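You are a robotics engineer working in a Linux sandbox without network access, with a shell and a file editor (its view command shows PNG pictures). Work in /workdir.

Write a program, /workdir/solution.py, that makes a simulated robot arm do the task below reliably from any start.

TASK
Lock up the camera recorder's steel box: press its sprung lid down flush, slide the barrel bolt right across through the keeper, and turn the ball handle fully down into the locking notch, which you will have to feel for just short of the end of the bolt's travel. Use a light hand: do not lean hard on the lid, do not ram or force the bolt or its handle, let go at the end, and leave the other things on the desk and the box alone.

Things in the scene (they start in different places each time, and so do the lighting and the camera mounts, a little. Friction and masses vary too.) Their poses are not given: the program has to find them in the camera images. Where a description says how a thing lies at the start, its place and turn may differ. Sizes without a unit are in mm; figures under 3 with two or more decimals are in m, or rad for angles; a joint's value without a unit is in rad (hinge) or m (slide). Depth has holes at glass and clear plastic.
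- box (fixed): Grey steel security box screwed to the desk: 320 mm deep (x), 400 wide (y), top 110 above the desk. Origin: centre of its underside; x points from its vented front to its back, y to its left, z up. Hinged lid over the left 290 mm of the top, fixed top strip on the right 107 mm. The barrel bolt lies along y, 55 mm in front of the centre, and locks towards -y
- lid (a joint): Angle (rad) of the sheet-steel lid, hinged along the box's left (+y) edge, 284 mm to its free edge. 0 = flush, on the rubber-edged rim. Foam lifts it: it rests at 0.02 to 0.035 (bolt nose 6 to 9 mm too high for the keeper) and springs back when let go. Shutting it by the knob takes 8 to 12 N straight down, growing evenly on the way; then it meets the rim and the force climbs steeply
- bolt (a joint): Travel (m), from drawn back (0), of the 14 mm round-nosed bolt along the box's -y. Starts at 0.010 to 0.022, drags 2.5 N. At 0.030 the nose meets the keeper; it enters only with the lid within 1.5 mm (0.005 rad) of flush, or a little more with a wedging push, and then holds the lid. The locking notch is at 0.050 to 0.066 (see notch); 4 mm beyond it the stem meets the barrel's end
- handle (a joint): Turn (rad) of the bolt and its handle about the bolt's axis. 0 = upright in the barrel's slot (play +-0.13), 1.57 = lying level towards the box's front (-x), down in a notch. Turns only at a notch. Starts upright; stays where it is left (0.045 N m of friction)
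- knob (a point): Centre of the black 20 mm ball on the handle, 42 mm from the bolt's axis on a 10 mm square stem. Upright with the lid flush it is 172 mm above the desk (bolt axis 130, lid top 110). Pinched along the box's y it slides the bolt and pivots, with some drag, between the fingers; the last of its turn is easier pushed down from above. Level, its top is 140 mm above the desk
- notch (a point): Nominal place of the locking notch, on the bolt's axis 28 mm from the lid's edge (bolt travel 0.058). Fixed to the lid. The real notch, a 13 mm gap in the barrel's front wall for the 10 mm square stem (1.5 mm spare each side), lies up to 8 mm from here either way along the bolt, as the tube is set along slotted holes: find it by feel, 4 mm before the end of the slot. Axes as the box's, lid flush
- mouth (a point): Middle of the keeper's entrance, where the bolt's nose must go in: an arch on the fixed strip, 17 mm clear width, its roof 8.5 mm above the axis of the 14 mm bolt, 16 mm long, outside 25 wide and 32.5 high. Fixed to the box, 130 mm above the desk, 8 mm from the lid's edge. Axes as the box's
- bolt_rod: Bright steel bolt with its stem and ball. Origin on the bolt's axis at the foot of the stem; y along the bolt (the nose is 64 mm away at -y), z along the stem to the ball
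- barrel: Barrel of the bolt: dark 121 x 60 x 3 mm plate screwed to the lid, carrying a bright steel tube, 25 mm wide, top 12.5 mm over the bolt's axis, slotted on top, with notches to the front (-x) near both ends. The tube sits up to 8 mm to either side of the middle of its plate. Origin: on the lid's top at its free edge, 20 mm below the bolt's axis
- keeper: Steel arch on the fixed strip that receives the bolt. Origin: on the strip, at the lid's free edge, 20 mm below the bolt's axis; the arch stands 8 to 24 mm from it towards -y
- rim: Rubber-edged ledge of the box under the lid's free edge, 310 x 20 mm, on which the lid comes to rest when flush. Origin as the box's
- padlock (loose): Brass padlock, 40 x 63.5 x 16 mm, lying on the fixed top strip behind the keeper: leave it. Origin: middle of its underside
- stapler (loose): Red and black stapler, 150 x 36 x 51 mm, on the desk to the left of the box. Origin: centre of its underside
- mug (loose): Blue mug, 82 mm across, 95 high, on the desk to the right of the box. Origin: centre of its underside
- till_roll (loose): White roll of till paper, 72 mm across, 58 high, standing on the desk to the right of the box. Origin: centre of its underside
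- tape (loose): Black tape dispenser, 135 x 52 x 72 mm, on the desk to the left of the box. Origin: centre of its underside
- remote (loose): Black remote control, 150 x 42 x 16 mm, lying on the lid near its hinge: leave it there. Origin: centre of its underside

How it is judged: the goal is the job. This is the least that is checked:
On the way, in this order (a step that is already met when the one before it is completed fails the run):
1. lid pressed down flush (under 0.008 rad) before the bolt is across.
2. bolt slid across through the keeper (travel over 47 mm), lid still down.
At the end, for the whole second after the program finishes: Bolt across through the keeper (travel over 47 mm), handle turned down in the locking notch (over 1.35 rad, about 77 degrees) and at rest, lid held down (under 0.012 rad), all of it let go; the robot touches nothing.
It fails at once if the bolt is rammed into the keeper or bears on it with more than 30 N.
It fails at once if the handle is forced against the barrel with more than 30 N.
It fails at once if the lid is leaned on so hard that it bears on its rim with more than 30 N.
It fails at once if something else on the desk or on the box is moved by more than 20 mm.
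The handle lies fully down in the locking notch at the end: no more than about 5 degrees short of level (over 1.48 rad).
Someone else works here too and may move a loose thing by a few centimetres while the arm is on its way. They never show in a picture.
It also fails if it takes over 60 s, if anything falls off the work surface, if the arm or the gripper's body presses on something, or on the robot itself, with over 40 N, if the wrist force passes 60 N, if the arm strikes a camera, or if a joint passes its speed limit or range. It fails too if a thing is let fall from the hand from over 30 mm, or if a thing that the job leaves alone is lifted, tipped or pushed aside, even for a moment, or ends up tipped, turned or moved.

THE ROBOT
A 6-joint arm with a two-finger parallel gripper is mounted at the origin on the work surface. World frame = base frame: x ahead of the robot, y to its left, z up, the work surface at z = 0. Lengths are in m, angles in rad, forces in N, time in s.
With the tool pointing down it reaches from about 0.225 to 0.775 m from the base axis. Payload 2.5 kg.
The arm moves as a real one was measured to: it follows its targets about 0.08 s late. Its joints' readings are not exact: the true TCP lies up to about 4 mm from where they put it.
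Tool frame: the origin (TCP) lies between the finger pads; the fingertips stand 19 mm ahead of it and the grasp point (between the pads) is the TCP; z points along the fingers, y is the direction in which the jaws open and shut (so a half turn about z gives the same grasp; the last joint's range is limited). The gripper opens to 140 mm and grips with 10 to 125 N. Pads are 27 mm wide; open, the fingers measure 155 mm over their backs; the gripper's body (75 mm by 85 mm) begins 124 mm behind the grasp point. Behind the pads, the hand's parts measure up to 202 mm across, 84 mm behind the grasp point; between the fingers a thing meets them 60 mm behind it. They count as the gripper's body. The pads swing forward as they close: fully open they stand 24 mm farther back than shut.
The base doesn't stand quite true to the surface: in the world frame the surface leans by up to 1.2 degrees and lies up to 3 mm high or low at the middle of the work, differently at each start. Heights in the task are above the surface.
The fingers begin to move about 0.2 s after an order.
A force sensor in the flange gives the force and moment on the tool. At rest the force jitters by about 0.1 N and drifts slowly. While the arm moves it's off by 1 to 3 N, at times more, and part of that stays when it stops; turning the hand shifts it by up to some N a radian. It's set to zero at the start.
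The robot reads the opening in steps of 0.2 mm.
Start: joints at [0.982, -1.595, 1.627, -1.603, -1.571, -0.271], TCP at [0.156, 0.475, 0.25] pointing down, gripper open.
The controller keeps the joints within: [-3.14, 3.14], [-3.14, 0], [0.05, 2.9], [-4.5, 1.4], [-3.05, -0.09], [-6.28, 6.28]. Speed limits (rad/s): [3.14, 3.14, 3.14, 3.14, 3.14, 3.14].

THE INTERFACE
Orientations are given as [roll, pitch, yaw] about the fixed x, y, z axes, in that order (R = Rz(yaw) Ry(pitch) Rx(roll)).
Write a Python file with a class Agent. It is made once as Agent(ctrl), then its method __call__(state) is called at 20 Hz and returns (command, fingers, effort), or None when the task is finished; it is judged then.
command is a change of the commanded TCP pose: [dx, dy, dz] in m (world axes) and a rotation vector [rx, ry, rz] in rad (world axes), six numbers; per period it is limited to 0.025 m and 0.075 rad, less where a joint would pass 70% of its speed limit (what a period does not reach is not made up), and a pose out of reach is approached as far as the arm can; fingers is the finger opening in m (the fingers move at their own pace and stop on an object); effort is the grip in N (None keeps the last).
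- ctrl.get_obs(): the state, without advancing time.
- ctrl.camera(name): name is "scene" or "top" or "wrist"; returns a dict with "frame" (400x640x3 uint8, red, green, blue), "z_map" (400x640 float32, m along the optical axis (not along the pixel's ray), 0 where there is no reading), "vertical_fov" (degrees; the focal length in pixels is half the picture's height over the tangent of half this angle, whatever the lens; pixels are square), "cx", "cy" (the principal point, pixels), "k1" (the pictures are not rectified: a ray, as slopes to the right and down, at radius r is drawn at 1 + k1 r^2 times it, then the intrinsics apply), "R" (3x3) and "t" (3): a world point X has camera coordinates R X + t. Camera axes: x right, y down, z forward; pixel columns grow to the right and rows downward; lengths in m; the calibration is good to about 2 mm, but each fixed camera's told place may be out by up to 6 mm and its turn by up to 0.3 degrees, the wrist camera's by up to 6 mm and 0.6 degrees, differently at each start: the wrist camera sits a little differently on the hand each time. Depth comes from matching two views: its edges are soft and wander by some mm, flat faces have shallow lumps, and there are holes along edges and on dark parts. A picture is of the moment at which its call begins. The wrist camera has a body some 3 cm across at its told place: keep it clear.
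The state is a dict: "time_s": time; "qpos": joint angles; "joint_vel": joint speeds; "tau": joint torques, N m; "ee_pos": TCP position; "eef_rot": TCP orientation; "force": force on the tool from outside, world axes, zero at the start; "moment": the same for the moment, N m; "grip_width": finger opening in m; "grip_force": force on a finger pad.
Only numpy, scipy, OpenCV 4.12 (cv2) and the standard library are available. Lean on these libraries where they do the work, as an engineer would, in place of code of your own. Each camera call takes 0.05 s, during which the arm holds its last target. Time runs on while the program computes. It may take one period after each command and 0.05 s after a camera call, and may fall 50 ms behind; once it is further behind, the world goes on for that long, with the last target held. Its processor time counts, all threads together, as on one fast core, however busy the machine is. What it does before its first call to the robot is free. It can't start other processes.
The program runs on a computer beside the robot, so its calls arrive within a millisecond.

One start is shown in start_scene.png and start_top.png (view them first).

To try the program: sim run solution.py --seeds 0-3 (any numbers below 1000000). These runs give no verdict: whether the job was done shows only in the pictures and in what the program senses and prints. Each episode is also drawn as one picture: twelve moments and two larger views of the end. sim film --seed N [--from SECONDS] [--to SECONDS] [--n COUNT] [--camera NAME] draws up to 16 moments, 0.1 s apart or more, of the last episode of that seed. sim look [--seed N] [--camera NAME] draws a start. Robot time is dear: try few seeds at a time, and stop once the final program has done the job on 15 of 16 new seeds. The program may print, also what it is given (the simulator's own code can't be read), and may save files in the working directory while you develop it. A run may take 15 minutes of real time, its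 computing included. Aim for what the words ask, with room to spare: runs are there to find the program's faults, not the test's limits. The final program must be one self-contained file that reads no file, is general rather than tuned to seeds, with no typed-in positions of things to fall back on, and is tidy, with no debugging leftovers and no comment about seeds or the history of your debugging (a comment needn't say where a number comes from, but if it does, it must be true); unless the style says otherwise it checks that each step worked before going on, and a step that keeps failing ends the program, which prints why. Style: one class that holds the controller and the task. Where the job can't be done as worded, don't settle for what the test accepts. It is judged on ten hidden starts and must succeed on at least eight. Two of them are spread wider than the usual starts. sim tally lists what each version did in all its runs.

View /workdir/start_scene.png

View /workdir/start_top.png

```bash
cd /workdir; ls -la; sim --help; nproc; python3 -c "import numpy,scipy,cv2;print(numpy.__version__,scipy.__version__,cv2.__version__)"; python3 -c "import matplotlib"
```

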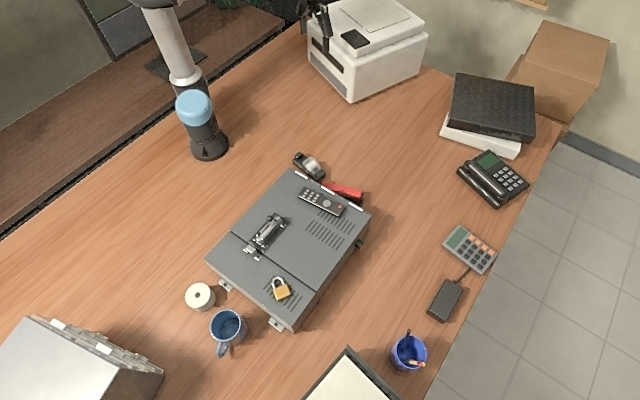

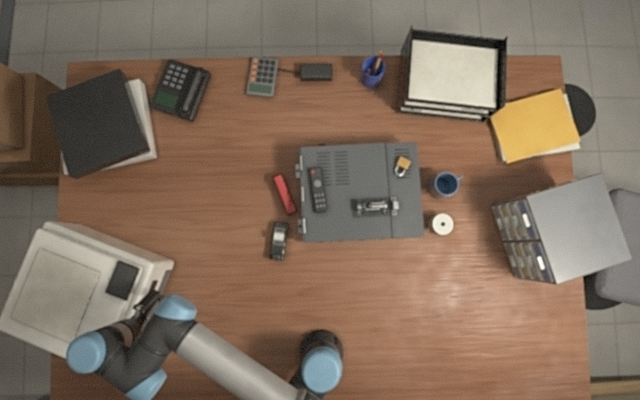

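```text
total 728
drwxr-xr-x  3 agent agent   4096 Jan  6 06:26 .
drwxr-xr-x 23 root  root    4096 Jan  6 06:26 ..
drwxr-xr-x  2 agent agent   4096 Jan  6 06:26 pics
-rw-r--r--  1 agent agent 376315 Jan  1  1970 start_scene.png
-rw-r--r--  1 agent agent 355963 Jan  1  1970 start_top.png
usage: sim [-h] {run,look,film,tally} ...

positional arguments:
  {run,look,film,tally}

options:
  -h, --help            show this help message and exit
4
2.3.5 1.16.1 4.12.0
Traceback (most recent call last):
  File "<string>", line 1, in <module>
    import matplotlib
ModuleNotFoundError: No module named 'matplotlib'
```

```bash
cd /workdir; sim run --help; sim look --help; sim film --help; sim tally --help; ls pics
```

```text
usage: sim run [-h] [--seeds SEEDS] [--film] program

positional arguments:
  program

options:
  -h, --help     show this help message and exit
  --seeds SEEDS
  --film
usage: sim look [-h] [--seed SEED] [--camera CAMERA]

options:
  -h, --help       show this help message and exit
  --seed SEED
  --camera CAMERA
usage: sim film [-h] [--seed SEED] [--from START] [--to STOP] [--n N]
                [--camera CAMERA]

options:
  -h, --help       show this help message and exit
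  --seed SEED
  --from START
  --to STOP
  --n N
  --camera CAMERA
usage: sim tally [-h] [program]

positional arguments:
  program

options:
  -h, --help  show this help message and exit
```

```bash
cd /workdir; mkdir -p dev; cat > dev/grab.py <<'E'
import numpy as np, pickle, time
class Agent:
    def __init__(s, ctrl): s.c=ctrl
    def __call__(s, st):
        d={n:s.c.camera(n) for n in ("scene","top","wrist")}
        d['st']=st
        print(st)
        for n in ("scene","top","wrist"):
            print(n,{k:v for k,v in d[n].items() if k not in('frame','z_map')})
        pickle.dump(d,open('/workdir/dev/start_%d.pkl'%int(time.time()*1000),'wb'))
        return None
E
sim run dev/grab.py --seeds 0; ls dev pics
```

```text
seed 0: ran (1.45 s)
  peaks (forces smoothed over 0.04 s; joint_speed as a share of its limit): {'wrist_N': 0.02, 'joint_speed': 0.0}
  printed:
    {'time_s': 0.0, 'qpos': array([ 0.981696, -1.5945  ,  1.6272  , -1.6035  , -1.5708  , -0.271308]), 'joint_vel': array([ 0.00126672, -0.00055183, -0.00237704, -0.00125934, -0.001646  ,
           -0.00011084]), 'tau': array([ 3.47304237e-02, -2.29578755e+01, -2.36808711e+01, -2.68260783e+00,
           -1.03623565e-02,  2.11289931e-02]), 'ee_pos': array([0.15623709, 0.47497198, 0.25019886]), 'eef_rot': array([ 3.14158813e+00, -2.55445470e-06,  1.25300400e+00]), 'force': array([0., 0., 0.]), 'moment': array([-4.76335004e-05, -6.70218568e-04,  4.05422182e-04]), 'grip_force': 0.0, 'grip_width': 0.14007}
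    scene {'vertical_fov': 61.452891335334215, 'cx': 318.9993507581764, 'cy': 197.2614608990504, 'k1': -0.03083255429977091, 'R': array([[ 0.79626861,  0.60490615,  0.00669674],
           [ 0.51530657, -0.67244226, -0.5313008 ],
           [-0.31688395,  0.42650903, -0.84715678]]), 't': array([-0.42413721, -0.20056815,  1.33574054])}
    top {'vertical_fov': 52.663968004359894, 'cx': 316.2563243031975, 'cy': 198.16283274966577, 'k1': -0.04974400246138105, 'R': array([[-0.00732087, -0.99992548, -0.00976942],
           [-0.98857071,  0.00870821, -0.15050622],
           [ 0.15058008,  0.00855593, -0.98856079]]), 't': array([-0.00141581,  0.55198305,  1.37060139])}
    wrist {'vertical_fov': 70.77261690685955, 'cx': 322.16131891008433, 'cy': 198.63161311876775, 'k1': -0.024212374361050497, 'R': array([[ 9.50104488e-01, -3.11931781e-01, -1.62298018e-04],
           [-3.05541180e-01, -9.30744057e-01,  2.00898201e-01],
           [-6.28175915e-02, -1.90824693e-01, -9.79612110e-01]]), 't': array([-0.00875009,  0.46378739,  0.55892954])}
1 run
dev:
grab.py
start_1799216884949.pkl

pics:
```

```bash
cd /workdir; cat > dev/a.py <<'E'
import numpy as np, pickle, glob, cv2
from scipy.spatial.transform import Rotation as Ro
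np.set_printoptions(precision=4,suppress=True)
d=pickle.load(open(glob.glob('dev/start_*.pkl')[0],'rb'))
st=d['st'];Rt=Ro.from_euler('xyz',st['eef_rot']).as_matrix()
for n in ('scene','top','wrist'):
    c=d[n];p=-c['R'].T@c['t'];print(n,p)
print(Rt.T@(p-st['ee_pos']));print(Rt.T@c['R'].T)
def cloud(c):
    f=200/np.tan(np.radians(c['vertical_fov'])/2)
    v,u=np.mgrid[:400,:640]
    x=(u-c['cx'])/f;y=(v-c['cy'])/f
    a,b=x,y
    for _ in range(5):
        s=1+c['k1']*(a*a+b*b);a=x/s;b=y/s
    z=c['z_map']
    return (np.stack([a*z,b*z,z],-1)-c['t'])@c['R']
ims=[]
for n in ('scene','top','wrist'):
    P=cloud(d[n]);h=np.clip((P[...,2]+.02)/.22*255,0,255).astype('u1');h=cv2.applyColorMap(h,cv2.COLORMAP_TURBO);h[d[n]['z_map']==0]=0
    ims.append(np.hstack([d[n]['frame'][...,::-1],h]))
cv2.imwrite('dev/o.png',np.vstack(ims))
P=cloud(d['top']);print(P[190,360],P[206,375])
E
python3 dev/a.py
```

View /workdir/dev/o.png

```text
scene [ 0.8644 -0.448   1.0279]
top [ 0.3393 -0.0179  1.438 ]
wrist [0.1851 0.5356 0.4544]
[ 0.0666  0.0085 -0.2042]
[[ 0.0006 -0.9796 -0.2009]
 [ 1.      0.0006 -0.    ]
 [ 0.0002 -0.2009  0.9796]]
[ 0.5647 -0.1507  0.1278] [ 0.5131 -0.2004  0.1139]
```

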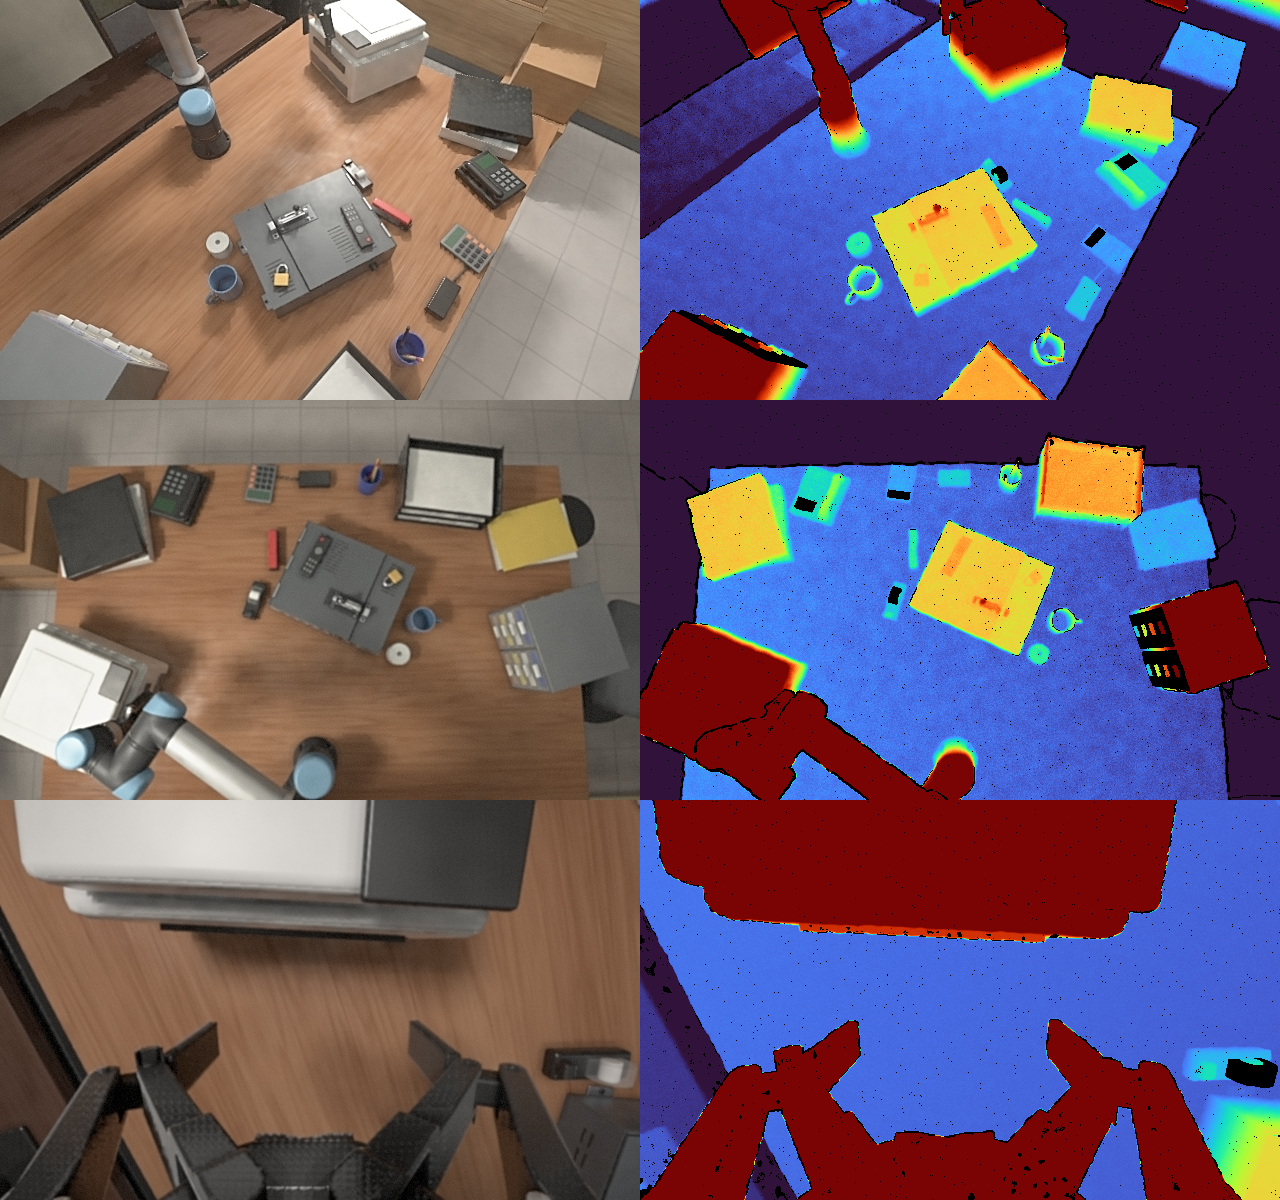

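```bash
cd /workdir; cat > dev/hover.py <<'E'
import numpy as np, pickle, time, cv2
from scipy.spatial.transform import Rotation as Ro
def cloud(c):
    f=200/np.tan(np.radians(c['vertical_fov'])/2)
    v,u=np.mgrid[:400,:640]
    x=(u-c['cx'])/f;y=(v-c['cy'])/f
    a,b=x,y
    for _ in range(3):
        s=1+c['k1']*(a*a+b*b);a=x/s;b=y/s
    z=c['z_map']
    return (np.stack([a*z,b*z,z],-1)-c['t'])@c['R']
class Agent:
    def __init__(s, ctrl): s.c=ctrl; s.g=s.run(); s.w=.14; s.d={}
    def __call__(s, st):
        s.st=st
        return next(s.g,None)
    def move(s,p,R,T):
        n=int(T*20);p0=s.p.copy();rv=(R*s.R.inv()).as_rotvec();a0=0
        for i in range(1,n+1):
            a=.5-.5*np.cos(np.pi*i/n)
            yield np.r_[(p-p0)*(a-a0),rv*(a-a0)],s.w,20
            a0=a
        s.p=np.array(p);s.R=R
    def wait(s,n):
        for _ in range(n): yield np.zeros(6),s.w,20
    def snap(s,k):
        s.d[k]=(s.c.camera('wrist'),s.st);print(k,s.st['time_s'],s.st['ee_pos']-s.p,s.st['force'],s.st['grip_width'],s.st['qpos'])
    def run(s):
        s.p=s.st['ee_pos'].copy();s.R=Ro.from_euler('xyz',s.st['eef_rot'])
        c=s.d['top']=s.c.camera('top');s.d['scene']=s.c.camera('scene');P=cloud(c)
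        m=((P[...,2]>.095)&(P[...,2]<.19)&(c['z_map']>0)).astype('u1')
        m=cv2.morphologyEx(cv2.morphologyEx(m,cv2.MORPH_CLOSE,np.ones((3,3))),cv2.MORPH_OPEN,np.ones((9,9)))
        n,l=cv2.connectedComponents(m);best=None
        for i in range(1,n):
            q=P[(l==i)&(c['z_map']>0)]
            ce,(w,h),a=cv2.minAreaRect(q[:,:2].astype('f4'))
            if w>h:w,h,a=h,w,a+90
            e=abs(w-.32)+abs(h-.4)
            if best is None or e<best[0]:best=e,ce,np.radians((a+90)%180-90)
        print(best);_,ce,yaw=best
        B=Ro.from_euler('z',yaw)
        k=np.r_[ce,0]+B.apply([-.055,-.02,.18])
        R=Ro.from_euler('xyz',[np.pi,0,yaw])
        yield from s.move(s.p+[.03,-.06,.06],s.R,.7)
        s.w=0
        yield from s.move(k+[0,0,.12],R,2.2)
        yield from s.wait(8);s.snap('high')
        yield from s.move(k+[0,0,.05],R,.8)
        yield from s.wait(8);s.snap('shut')
        s.w=.045
        yield from s.wait(20);s.snap('open')
        pickle.dump(s.d,open('/workdir/dev/hov_%d.pkl'%int(time.time()*1000),'wb'))
E
sim run dev/hover.py --seeds 0-2
cat > dev/b.py <<'E'
import numpy as np, pickle, glob, cv2,sys
sys.path.insert(0,'dev')
from hover import cloud
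for j,fn in enumerate(sorted(glob.glob('dev/hov_*.pkl'))):
    d=pickle.load(open(fn,'rb'));ims=[]
    for n in ('high','shut','open'):
        c,st=d[n]
        P=cloud(c);h=np.clip((P[...,2]-.1)/.16*255,0,255).astype('u1');h=cv2.applyColorMap(h,cv2.COLORMAP_TURBO);h[c['z_map']==0]=0
        ims.append(np.hstack([c['frame'][...,::-1],h]))
    cv2.imwrite('dev/o%d.png'%j,np.vstack(ims))
E
python3 dev/b.py; ls pics
```

View /workdir/dev/o0.png

```text
seed 0: ran (7.05 s)
  peaks (forces smoothed over 0.04 s; joint_speed as a share of its limit): {'wrist_N': 1.12, 'joint_speed': 0.35}
  printed:
    (0.009239434003829927, (0.5856949090957642, -0.09422022104263306), np.float64(-0.42709114401600745))
    high 3.4 [-2.69507530e-06  1.16136187e-06 -3.11872544e-06] [  6.81749482 -10.29838265  -0.59489369] 0.0 [-0.421584 -1.505616  1.409124 -1.474296 -1.570788  0.00552 ]
    shut 4.65 [-1.94285705e-06  7.63458908e-06 -3.20208330e-06] [  6.43462027 -10.40782334  -0.61564873] 0.0 [-0.421572 -1.50678   1.589184 -1.653192 -1.570788  0.00552 ]
    open 5.7 [-4.61374591e-06 -2.25064709e-06 -3.20209237e-06] [  6.01185508 -10.4380184   -0.62264574] 0.04508 [-0.421584 -1.50678   1.589184 -1.653192 -1.5708    0.00552 ]
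seed 1: ran (7.05 s)
  peaks (forces smoothed over 0.04 s; joint_speed as a share of its limit): {'wrist_N': 1.12, 'joint_speed': 0.19}
  printed:
    (0.005255548954009981, (0.5826839208602905, 0.19247421622276306), np.float64(0.10749213078156748))
    high 3.4 [-3.76847488e-06  5.03274547e-06 -5.67930902e-06] [-6.04665815  0.3018416   0.5488604 ] 0.0 [ 0.061116 -1.4544    1.352856 -1.469244 -1.570788 -0.04638 ]
    shut 4.65 [-3.08987233e-06  5.07427066e-06 -7.17864646e-06] [-6.40837221 -0.22303898  0.04309565] 0.0 [ 0.061116 -1.456392  1.533924 -1.64832  -1.570788 -0.04638 ]
    open 5.7 [-2.72623540e-06  5.09652240e-06 -2.48877557e-06] [-6.25281665e+00  4.51253539e-03 -1.11206070e-01] 0.04508 [ 0.061116 -1.456392  1.533912 -1.648308 -1.570788 -0.04638 ]
seed 2: ran (7.05 s)
  peaks (forces smoothed over 0.04 s; joint_speed as a share of its limit): {'wrist_N': 1.13, 'joint_speed': 0.34}
  printed:
    (0.008997677564620943, (0.5768419504165649, -0.0671745240688324), np.float64(-0.3139166513836731))
    high 3.4 [ 6.78983803e-06  1.59694397e-07 -1.10370650e-06] [-2.74926331 -1.53965807 -0.04443206] 0.0 [-0.39186  -1.534872  1.439988 -1.475916 -1.5708   -0.07794 ]
    shut 4.65 [ 4.69493777e-06  5.24349636e-06 -2.70856521e-06] [-1.57977704 -1.06360114  0.40494695] 0.0 [-0.39186  -1.535772  1.619736 -1.654752 -1.570788 -0.077952]
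    open 5.7 [ 3.86439645e-06 -9.76802936e-07 -2.70856521e-06] [-1.74070981 -1.00096092  0.80471783] 0.04508 [-0.391872 -1.535772  1.619736 -1.654752 -1.570788 -0.07794 ]
seed 0 drawn, picture: /workdir/pics/film_4_0.png
seed 1 drawn, picture: /workdir/pics/film_4_1.png
seed 2 drawn, picture: /workdir/pics/film_4_2.png
3 run
film_4_0.png
film_4_1.png
film_4_2.png
```

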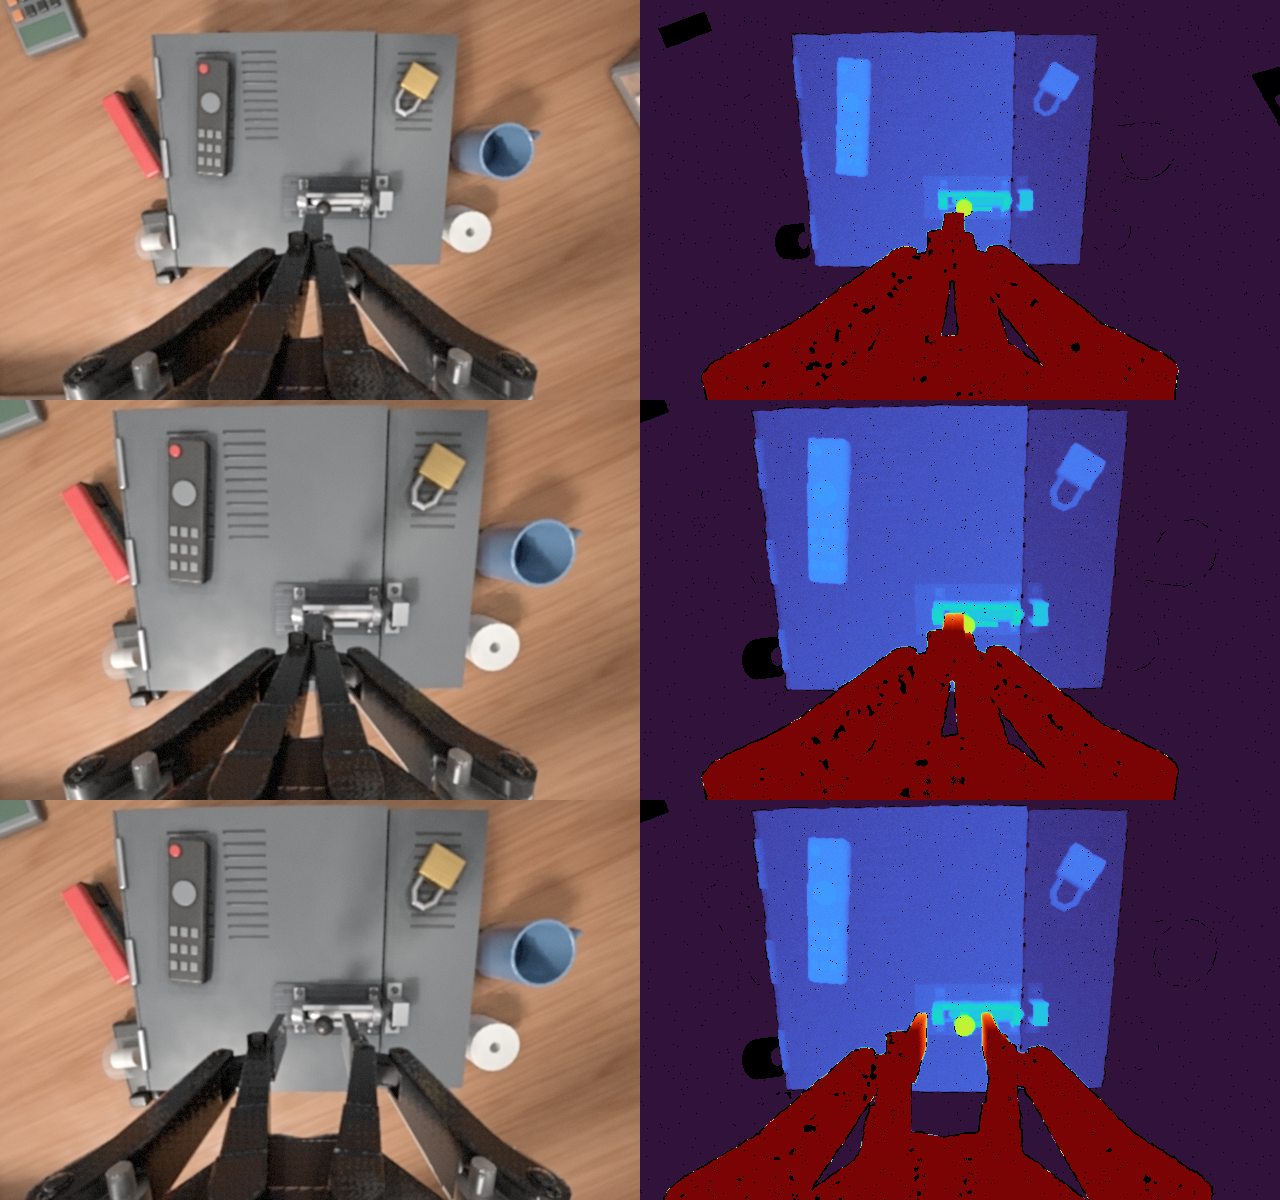

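```bash
cd /workdir; cat > dev/c.py <<'E'
import numpy as np, pickle, glob, cv2,sys
sys.path.insert(0,'dev')
from hover import cloud
from scipy.spatial.transform import Rotation as Ro
np.set_printoptions(precision=1,suppress=True,linewidth=200)
rows=[]
for j,fn in enumerate(sorted(glob.glob('dev/hov_*.pkl'))):
    d=pickle.load(open(fn,'rb'));ims=[]
    for n in ('high','shut','open'):
        c,st=d[n];Rt=Ro.from_euler('xyz',st['eef_rot']).as_matrix()
        P=cloud(c);T=(P-st['ee_pos'])@Rt*1000;ok=c['z_map']>0
        if n=='high': print('cam',Rt.T@(-c['R'].T@c['t']-st['ee_pos'])*1000)
        m=ok&(abs(T[...,0])<30)&(abs(T[...,1])<45)&(T[...,2]>-50)&(T[...,2]<28)
        q=T[m];print(j,n,len(q),'zmax',np.percentile(q[:,2],[97,99,100]),'x',np.percentile(q[(q[:,2]>-15),0],[50,90,99]),'y',np.percentile(q[(q[:,2]>-15),1],[1,50,99]))
        im=np.full((400,800,3),255,'u1')
        m=ok&(abs(T[...,0])<50)&(abs(T[...,1])<50)&(T[...,2]>-30)&(T[...,2]<70)
        for x,y,z in T[m]:
            cv2.circle(im,(int(200+4*x),int(120+4*z)),1,(0,0,0),-1);cv2.circle(im,(int(600+4*y),int(120+4*z)),1,(0,0,0),-1)
        cv2.rectangle(im,(200-54,0),(254,120+76),(0,0,255));cv2.line(im,(600,0),(600,400),(0,0,255))
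        if n!='high': ims.append(im)
    ims.append(cv2.resize(c['frame'][180:280,270:430,::-1],(640,400),interpolation=cv2.INTER_CUBIC))
    rows.append(np.hstack(ims))
cv2.imwrite('dev/o.png',np.vstack(rows))
E
python3 dev/c.py
```

View /workdir/dev/o.png

```text
cam [  66.6    8.5 -204.2]
0 high 852 zmax [12.6 21.  27.4] x [ 9.7 10.1 10.3] y [-30.3   2.5  16.3]
0 shut 883 zmax [14.5 24.4 27.9] x [ 9.5 10.  10.4] y [-12.8   2.6  14.8]
0 open 1589 zmax [15.8 21.2 28. ] x [ 5.6 10.2 10.6] y [-28.4 -20.5  40.1]
cam [  66.6    8.5 -204.2]
1 high 1043 zmax [14.4 23.9 27.3] x [9.  9.4 9.6] y [-5.9  2.5 29.6]
1 shut 1033 zmax [14.3 20.4 27.9] x [8.8 9.4 9.6] y [-5.7  2.8 33.3]
1 open 1620 zmax [16.2 23.4 27.7] x [5.  9.  9.4] y [-32.5 -20.7  37.6]
cam [  66.6    8.5 -204.2]
2 high 906 zmax [13.1 19.9 26.9] x [10.6 11.  11.1] y [-17.6  -2.6  23.3]
2 shut 922 zmax [13.7 19.8 27.6] x [10.6 11.  11.2] y [-22.8  -2.5  30.4]
2 open 1547 zmax [16.3 21.4 27.5] x [ 6.  10.9 11.1] y [-34.2 -26.   29. ]
```

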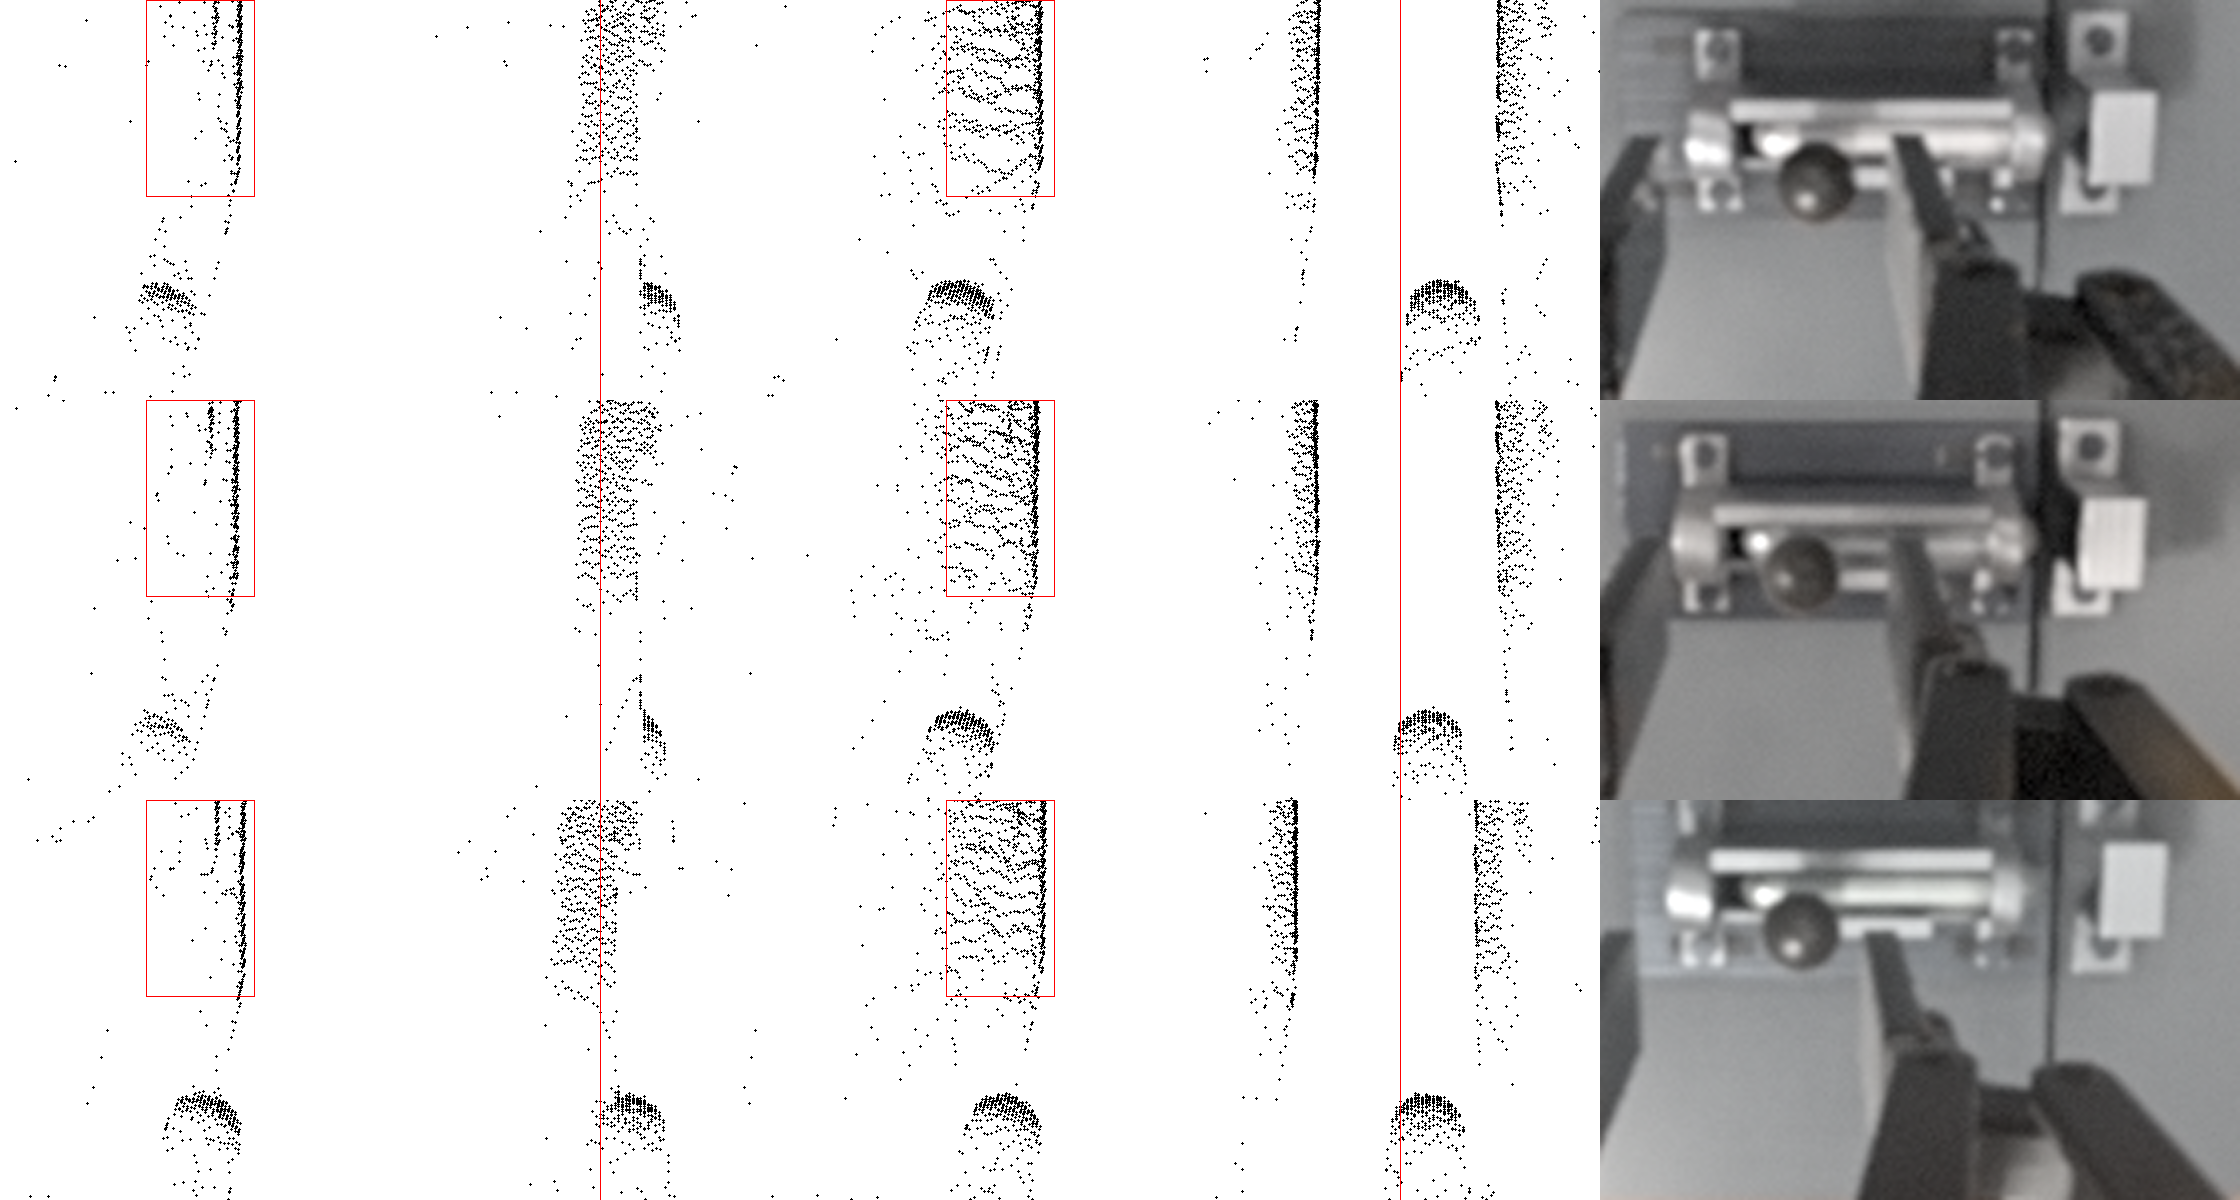

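```bash
cd /workdir; cat > solution.py <<'E'
"""Lock the recorder's box: press the lid flush, slide the bolt across, turn its handle down."""
import cv2
import numpy as np
from scipy.optimize import least_squares
from scipy.spatial.transform import Rotation

DT = 0.05

# The box and its bolt (m).
BOX_SIZE = np.array([0.320, 0.400])
BOX_TOP = 0.110
KNOB_START = np.array([-0.055, -0.020, 0.179])
BALL_RADIUS = 0.010
HANDLE = 0.042

# The hand (m).
PAD_HALF_WIDTH = 0.0135
TIP = 0.019
OPEN = 0.045
PINCH_DEPTH = 0.010


class Failure(Exception):
    """A step did not work."""


class Agent:
    def __init__(self, ctrl):
        self.ctrl = ctrl
        self.state = None
        self.pos = None
        self.rot = None
        self.fingers = OPEN
        self.effort = 20.0
        self.axes = np.eye(3)
        self.bias = np.zeros(3)
        self.script = self.lock_box()

    def __call__(self, state):
        self.state = state
        try:
            return next(self.script, None)
        except Failure as why:
            print(f"Stopped: {why}")
            return None

    # Seeing

    def points(self, name):
        """World points of every pixel of a camera, and the mask of those with a reading."""
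        cam = self.ctrl.camera(name)
        depth = cam["z_map"]
        rows, cols = depth.shape
        focal = rows / 2 / np.tan(np.radians(cam["vertical_fov"]) / 2)
        matrix = np.array([[focal, 0, cam["cx"]], [0, focal, cam["cy"]], [0, 0, 1]])
        v, u = np.nonzero(depth)
        rays = cv2.undistortPoints(np.c_[u, v].astype(np.float32)[:, None], matrix,
                                   np.array([cam["k1"], 0, 0, 0]))[:, 0]
        return (np.c_[rays, np.ones(len(rays))] * depth[v, u, None] - cam["t"]) @ cam["R"]

    def find_box(self, name):
        """The box's origin and axes, from a fixed camera."""
        cloud = self.points(name)
        cell, corner, shape = 0.005, np.array([0.0, -0.7]), (220, 280)
        raised = cloud[(cloud[:, 2] > BOX_TOP - 0.02) & (cloud[:, 2] < BOX_TOP + 0.04)]
        grid = np.histogram2d(*((raised[:, :2] - corner) / cell).T, bins=shape,
                              range=[(0, n) for n in shape])[0]
        grid = cv2.morphologyEx((grid > 0).astype(np.float32), cv2.MORPH_CLOSE, np.ones((3, 3)))
        offsets = np.moveaxis(np.mgrid[-60:61, -60:61], 0, -1) * cell
        best = (-np.inf,)
        for yaw in np.radians(np.arange(-90, 90, 3)):
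            turn = Rotation.from_euler("z", yaw).as_matrix()[:2, :2]
            outside = (np.abs(offsets @ turn) - BOX_SIZE / 2).max(axis=-1)
            top, margin = outside < 0, (outside >= 0) & (outside < 0.025)
            score = cv2.filter2D(grid, -1, top / top.sum() - margin / margin.sum(),
                                 borderType=cv2.BORDER_CONSTANT)
            if score.max() > best[0]:
                best = score.max(), yaw, turn, np.unravel_index(score.argmax(), shape)
        score, yaw, turn, index = best
        centre = corner + (np.array(index) + 0.5) * cell

        # The front and back edges are straight and bare: they give the exact yaw.
        local = (raised[:, :2] - centre) @ turn
        local = local[(np.abs(local) < BOX_SIZE / 2 + [0.015, -0.02]).all(axis=1)]
        band = np.floor(local[:, 1] / 0.02)
        ends = np.array([[pick(local[band == b, 0]) for pick in (np.min, np.max)] for b in np.unique(band)])
        slope = np.mean(np.polyfit(np.unique(band) * 0.02, ends, 1)[0])
        yaw -= np.arctan(slope)

        desk = cloud[(np.abs(cloud[:, 2]) < 0.02) & (np.linalg.norm(cloud[:, :2] - centre, axis=1) < 0.4)][::5]
        plane = least_squares(lambda p: (desk[:, :2] - centre) @ p[:2] + p[2] - desk[:, 2],
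                              np.zeros(3), loss="cauchy", f_scale=0.002).x
        origin = np.r_[centre, plane[2]]
        lean = Rotation.from_rotvec([plane[1], -plane[0], 0])
        options = [(lean * Rotation.from_euler("z", yaw + half)).as_matrix() for half in (0, np.pi)]
        counts = [(np.abs((cloud - origin) @ axes - [KNOB_START[0], -0.04, 0.16]) < [0.025, 0.06, 0.03]).all(axis=1).sum()
                  for axes in options]
        print("box", score, origin, np.degrees(yaw), np.degrees(slope), np.degrees(plane[:2]), counts)
        return origin, options[int(np.argmax(counts))]

    def find_ball(self, expected, reach):
        """The ball's centre in the world, measured against the open fingers in one wrist picture."""
        tool = Rotation.from_euler("xyz", self.state["eef_rot"]).as_matrix()
        cloud = (self.points("wrist") - self.state["ee_pos"]) @ tool
        cloud = cloud[(np.abs(cloud[:, :2]) < 0.12).all(axis=1)]
        half = self.state["grip_width"] / 2
        pads = cloud[(np.abs(cloud - [0, 0, -0.005]) < [0.025, half + 0.016, 0.012]).all(axis=1)]
        side = np.percentile(pads[:, 0], 80)
        faces = pads[(pads[:, 0] < side - 0.004) & (pads[:, 0] > side - 0.02)]
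        middle = np.mean([np.median(faces[sign * faces[:, 1] > 0, 1]) for sign in (-1, 1)])
        edge = cloud[(np.abs(cloud[:, 0] - side) < 0.001) & (np.abs(cloud[:, 1]) < half + 0.016) & (np.abs(cloud[:, 2]) < 0.03)]
        cloud = cloud - [side - PAD_HALF_WIDTH, middle, 0]
        world = cloud[cloud[:, 2] > TIP + 0.008] @ tool.T + self.state["ee_pos"]
        near = world[(np.abs((world - expected) @ self.axes) < reach).all(axis=1)]
        top = np.sort(near[:, 2])[-40]
        cap = near[np.abs(near[:, 2] - top) < 0.003]
        guess = np.median(cap, axis=0) - [0, 0, 0.008]
        cap = near[(np.linalg.norm(near - guess, axis=1) < 0.014) & (near[:, 2] > guess[2] + 0.003)]
        fit = least_squares(lambda c: np.linalg.norm(cap - c, axis=1) - BALL_RADIUS, guess, loss="cauchy", f_scale=0.0007)
        print("ball", np.round(1000 * np.array([side, middle, np.percentile(edge[:, 2], 97)]), 1), np.round((fit.x - expected) @ self.axes * 1000, 1), len(cap), np.median(np.abs(fit.fun)))
        return fit.x

    # Moving and feeling

    def step(self, shift=(0, 0, 0), turn=(0, 0, 0)):
        """One period: shift the target along the box's axes and turn it about the world's."""
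        shift = self.axes @ shift
        self.pos = self.pos + shift
        self.rot = Rotation.from_rotvec(turn) * self.rot
        yield np.r_[shift, turn], self.fingers, self.effort

    def wait(self, seconds):
        for _ in range(round(seconds / DT)):
            yield from self.step()

    def move(self, goal, speed, rot=None):
        shift = (goal - self.pos) @ self.axes
        turn = np.zeros(3) if rot is None else (rot * self.rot.inv()).as_rotvec()
        seconds = max(np.linalg.norm(shift) / speed, np.linalg.norm(turn) / 0.7, 0.3)
        for share in np.diff(0.5 - 0.5 * np.cos(np.linspace(0, np.pi, round(seconds / DT) + 1))):
            yield from self.step(shift * share, turn * share)

    def tare(self):
        yield from self.wait(0.25)
        readings = []
        for _ in range(5):
            yield from self.step()
            readings.append(self.state["force"])
        self.bias = np.mean(readings, axis=0)

    def push(self):
        """The force with which the hand pushes, along the box's axes."""
        return (self.bias - self.state["force"]) @ self.axes

    def tcp(self):
        return self.state["ee_pos"] @ self.axes

    def lock_box(self):
        self.pos = self.state["ee_pos"].copy()
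        self.rot = Rotation.from_euler("xyz", self.state["eef_rot"])
        origin, self.axes = self.find_box("top")
        up = self.axes[:, 2]
        knob = origin + self.axes @ KNOB_START
        down = Rotation.from_matrix(self.axes) * Rotation.from_euler("x", np.pi)
        yield from self.move(self.pos + [0.03, -0.05, 0.05], 0.15)
        yield from self.move(knob + 0.065 * up, 0.25, down)
        yield from self.wait(0.4)
        knob = self.find_ball(knob, [0.025, 0.03, 0.02])
        yield from self.move(knob + 0.05 * up, 0.05)
        yield from self.wait(0.4)
        knob = self.find_ball(knob, [0.02, 0.02, 0.02])
        yield from self.move(knob + (TIP - PINCH_DEPTH) * up, 0.04)
        self.phase = "tare"
        yield from self.tare()
        self.phase = "grip"
        self.fingers, self.effort = 0.0, 30.0
        yield from self.wait(1.2)
        self.phase = "press"
        for _ in range(80):
            f = self.push()
            if f[2] < -16:
                break
            yield from self.step([0, 0, -0.0002])
        self.phase = "hold"
        yield from self.wait(0.5)
        self.phase = "slide"
        for _ in range(200):
            f = self.push()
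            if f[1] < -14:
                break
            yield from self.step([0, -0.0004, np.clip((-16 - f[2]) * 1e-5, -2e-4, 2e-4)])
        self.phase = "hold"
        yield from self.wait(0.5)
        self.phase = "back"
        for _ in range(40):
            f = self.push()
            yield from self.step([0, 0.00015, np.clip((-8 - f[2]) * 1e-5, -2e-4, 2e-4)])
        self.phase = "loosen"
        self.effort = 10.0
        yield from self.wait(0.7)
        self.phase = "turn"
        angle = 0
        for _ in range(120):
            f = self.push()
            tangent = np.array([-np.cos(angle), 0, -np.sin(angle)])
            radial = np.array([-np.sin(angle), 0, np.cos(angle)])
            if f @ tangent > 14 or angle > 1.45:
                break
            angle += 0.015
            yield from self.step(tangent * HANDLE * 0.015 + radial * np.clip((-6 * np.cos(angle) - f @ radial) * 2e-5, -3e-4, 3e-4))
        print("angle", angle)
        self.phase = "free"
        self.fingers = OPEN
        yield from self.wait(1)
        yield from self.move(self.pos + 0.05 * up, 0.05)
        yield from self.wait(0.4)
        self.ctrl.camera("wrist")
E
cat > dev/wrap.py <<'E'

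import pickle, time, sys
_Base = Agent
class _Ctrl:
    def __init__(s,c): s.c=c; s.pics=[]
    def camera(s,n):
        r=s.c.camera(n); s.pics.append((n,r,s.a.state)); return r
    def get_obs(s): return s.c.get_obs()
class Agent(_Base):
    def __init__(s,ctrl):
        c=_Ctrl(ctrl); c.a=s; s.log=[]; super().__init__(c)
    def __call__(s,st):
        r=super().__call__(st)
        g=s.script; names=[]
        while g is not None and hasattr(g,'gi_code'):
            names.append(g.gi_code.co_name); g=g.gi_yieldfrom
        s.log.append(dict(st,phase=getattr(s,'phase','/'.join(n for n in names[1:] if n!='step')),pos=s.pos,bias=s.bias,axes=s.axes))
        if r is None:
            pickle.dump((s.log,s.ctrl.pics),open('/workdir/dev/log_%d.pkl'%int(time.time()*1000),'wb'))
        return r
E
cat > dev/go.sh <<'E'
cd /workdir; mkdir -p dev/old; mv dev/log_*.pkl dev/old/ 2>/dev/null; cat solution.py dev/wrap.py > dev/logged.py; sim run dev/logged.py --seeds $1
E
cat > dev/show.py <<'E'
import numpy as np,pickle,glob,sys
np.set_printoptions(precision=2,suppress=True,linewidth=200,floatmode='fixed')
L,_=pickle.load(open(sorted(glob.glob('/workdir/dev/log_*.pkl'))[int(sys.argv[1])],'rb'))
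t0,t1,k=float(sys.argv[2]),float(sys.argv[3]),int(sys.argv[4]);p0=None
for l in L[::k]:
    if t0<=l['time_s']<=t1:
        A=l['axes']
        if p0 is None:p0=l['ee_pos']
        print('%.2f %-14s'%(l['time_s'],l['phase']),(l['ee_pos']-p0)@A*1000,(l['pos']-l['ee_pos'])@A*1000,(l['bias']-l['force'])@A,l['moment']@A,'%.1f %.1f'%(l['grip_width']*1000,l['grip_force']))
E
cat > dev/off.py <<'E'
import sys,glob,pickle,time;sys.path.insert(0,'/workdir')
from solution import *
class C:
    def camera(s,n): return s.d[n] if n!='wrist' else s.d['open'][0]
for fn in sorted(glob.glob('dev/hov_*.pkl')):
    c=C();c.d=pickle.load(open(fn,'rb'));a=Agent(c);a.state=c.d['open'][1]
    t=time.time();a.find_box('scene');o,a.axes=a.find_box('top');print(time.time()-t);a.find_ball(o+a.axes@KNOB_START,[.025,.03,.02])
E
python3 dev/off.py
```

```text
box 0.82813233 [ 0.5775     -0.0925      0.00468626] -24.55863538508733 0.5586530876165068 [-0.26577344  0.80885331] [np.int64(312), np.int64(0)]
box 0.90672123 [ 0.5825     -0.0925      0.00672426] -24.84403011681527 0.8440911751577038 [-0.08817402  0.69220302] [np.int64(218), np.int64(0)]
3.5960540771484375
ball [10.   2.  11.1] [-5.  -7.3 -6.9] 263 0.00034635364155771384
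box 0.8706887 [ 0.5675     -0.0625     -0.00179648] -16.96493201151109 -1.035180603636505 [0.14287122 0.97002518] [np.int64(297), np.int64(0)]
box 0.89635164 [ 0.5775     -0.0675      0.00452119] -17.720300207289558 -0.2797020145569519 [0.29408086 0.83149263] [np.int64(219), np.int64(0)]
2.6309666633605957
ball [ 8.9  1.7 13.8] [ -7.   -2.2 -11.7] 230 0.0004030165612249545
box 0.8488165 [ 0.5925      0.1775     -0.00325609] 6.777163000796439 -0.7772106660373532 [-0.88094659  0.0143258 ] [np.int64(240), np.int64(0)]
box 0.9425758 [ 0.5825      0.1925     -0.00197813] 6.527207828867063 -0.5272227085521979 [-1.09202254  0.17005889] [np.int64(215), np.int64(0)]
3.5960726737976074
ball [10.8 -3.5 10.9] [-0.2 -9.1 -2.4] 260 0.0003643280705114922
```

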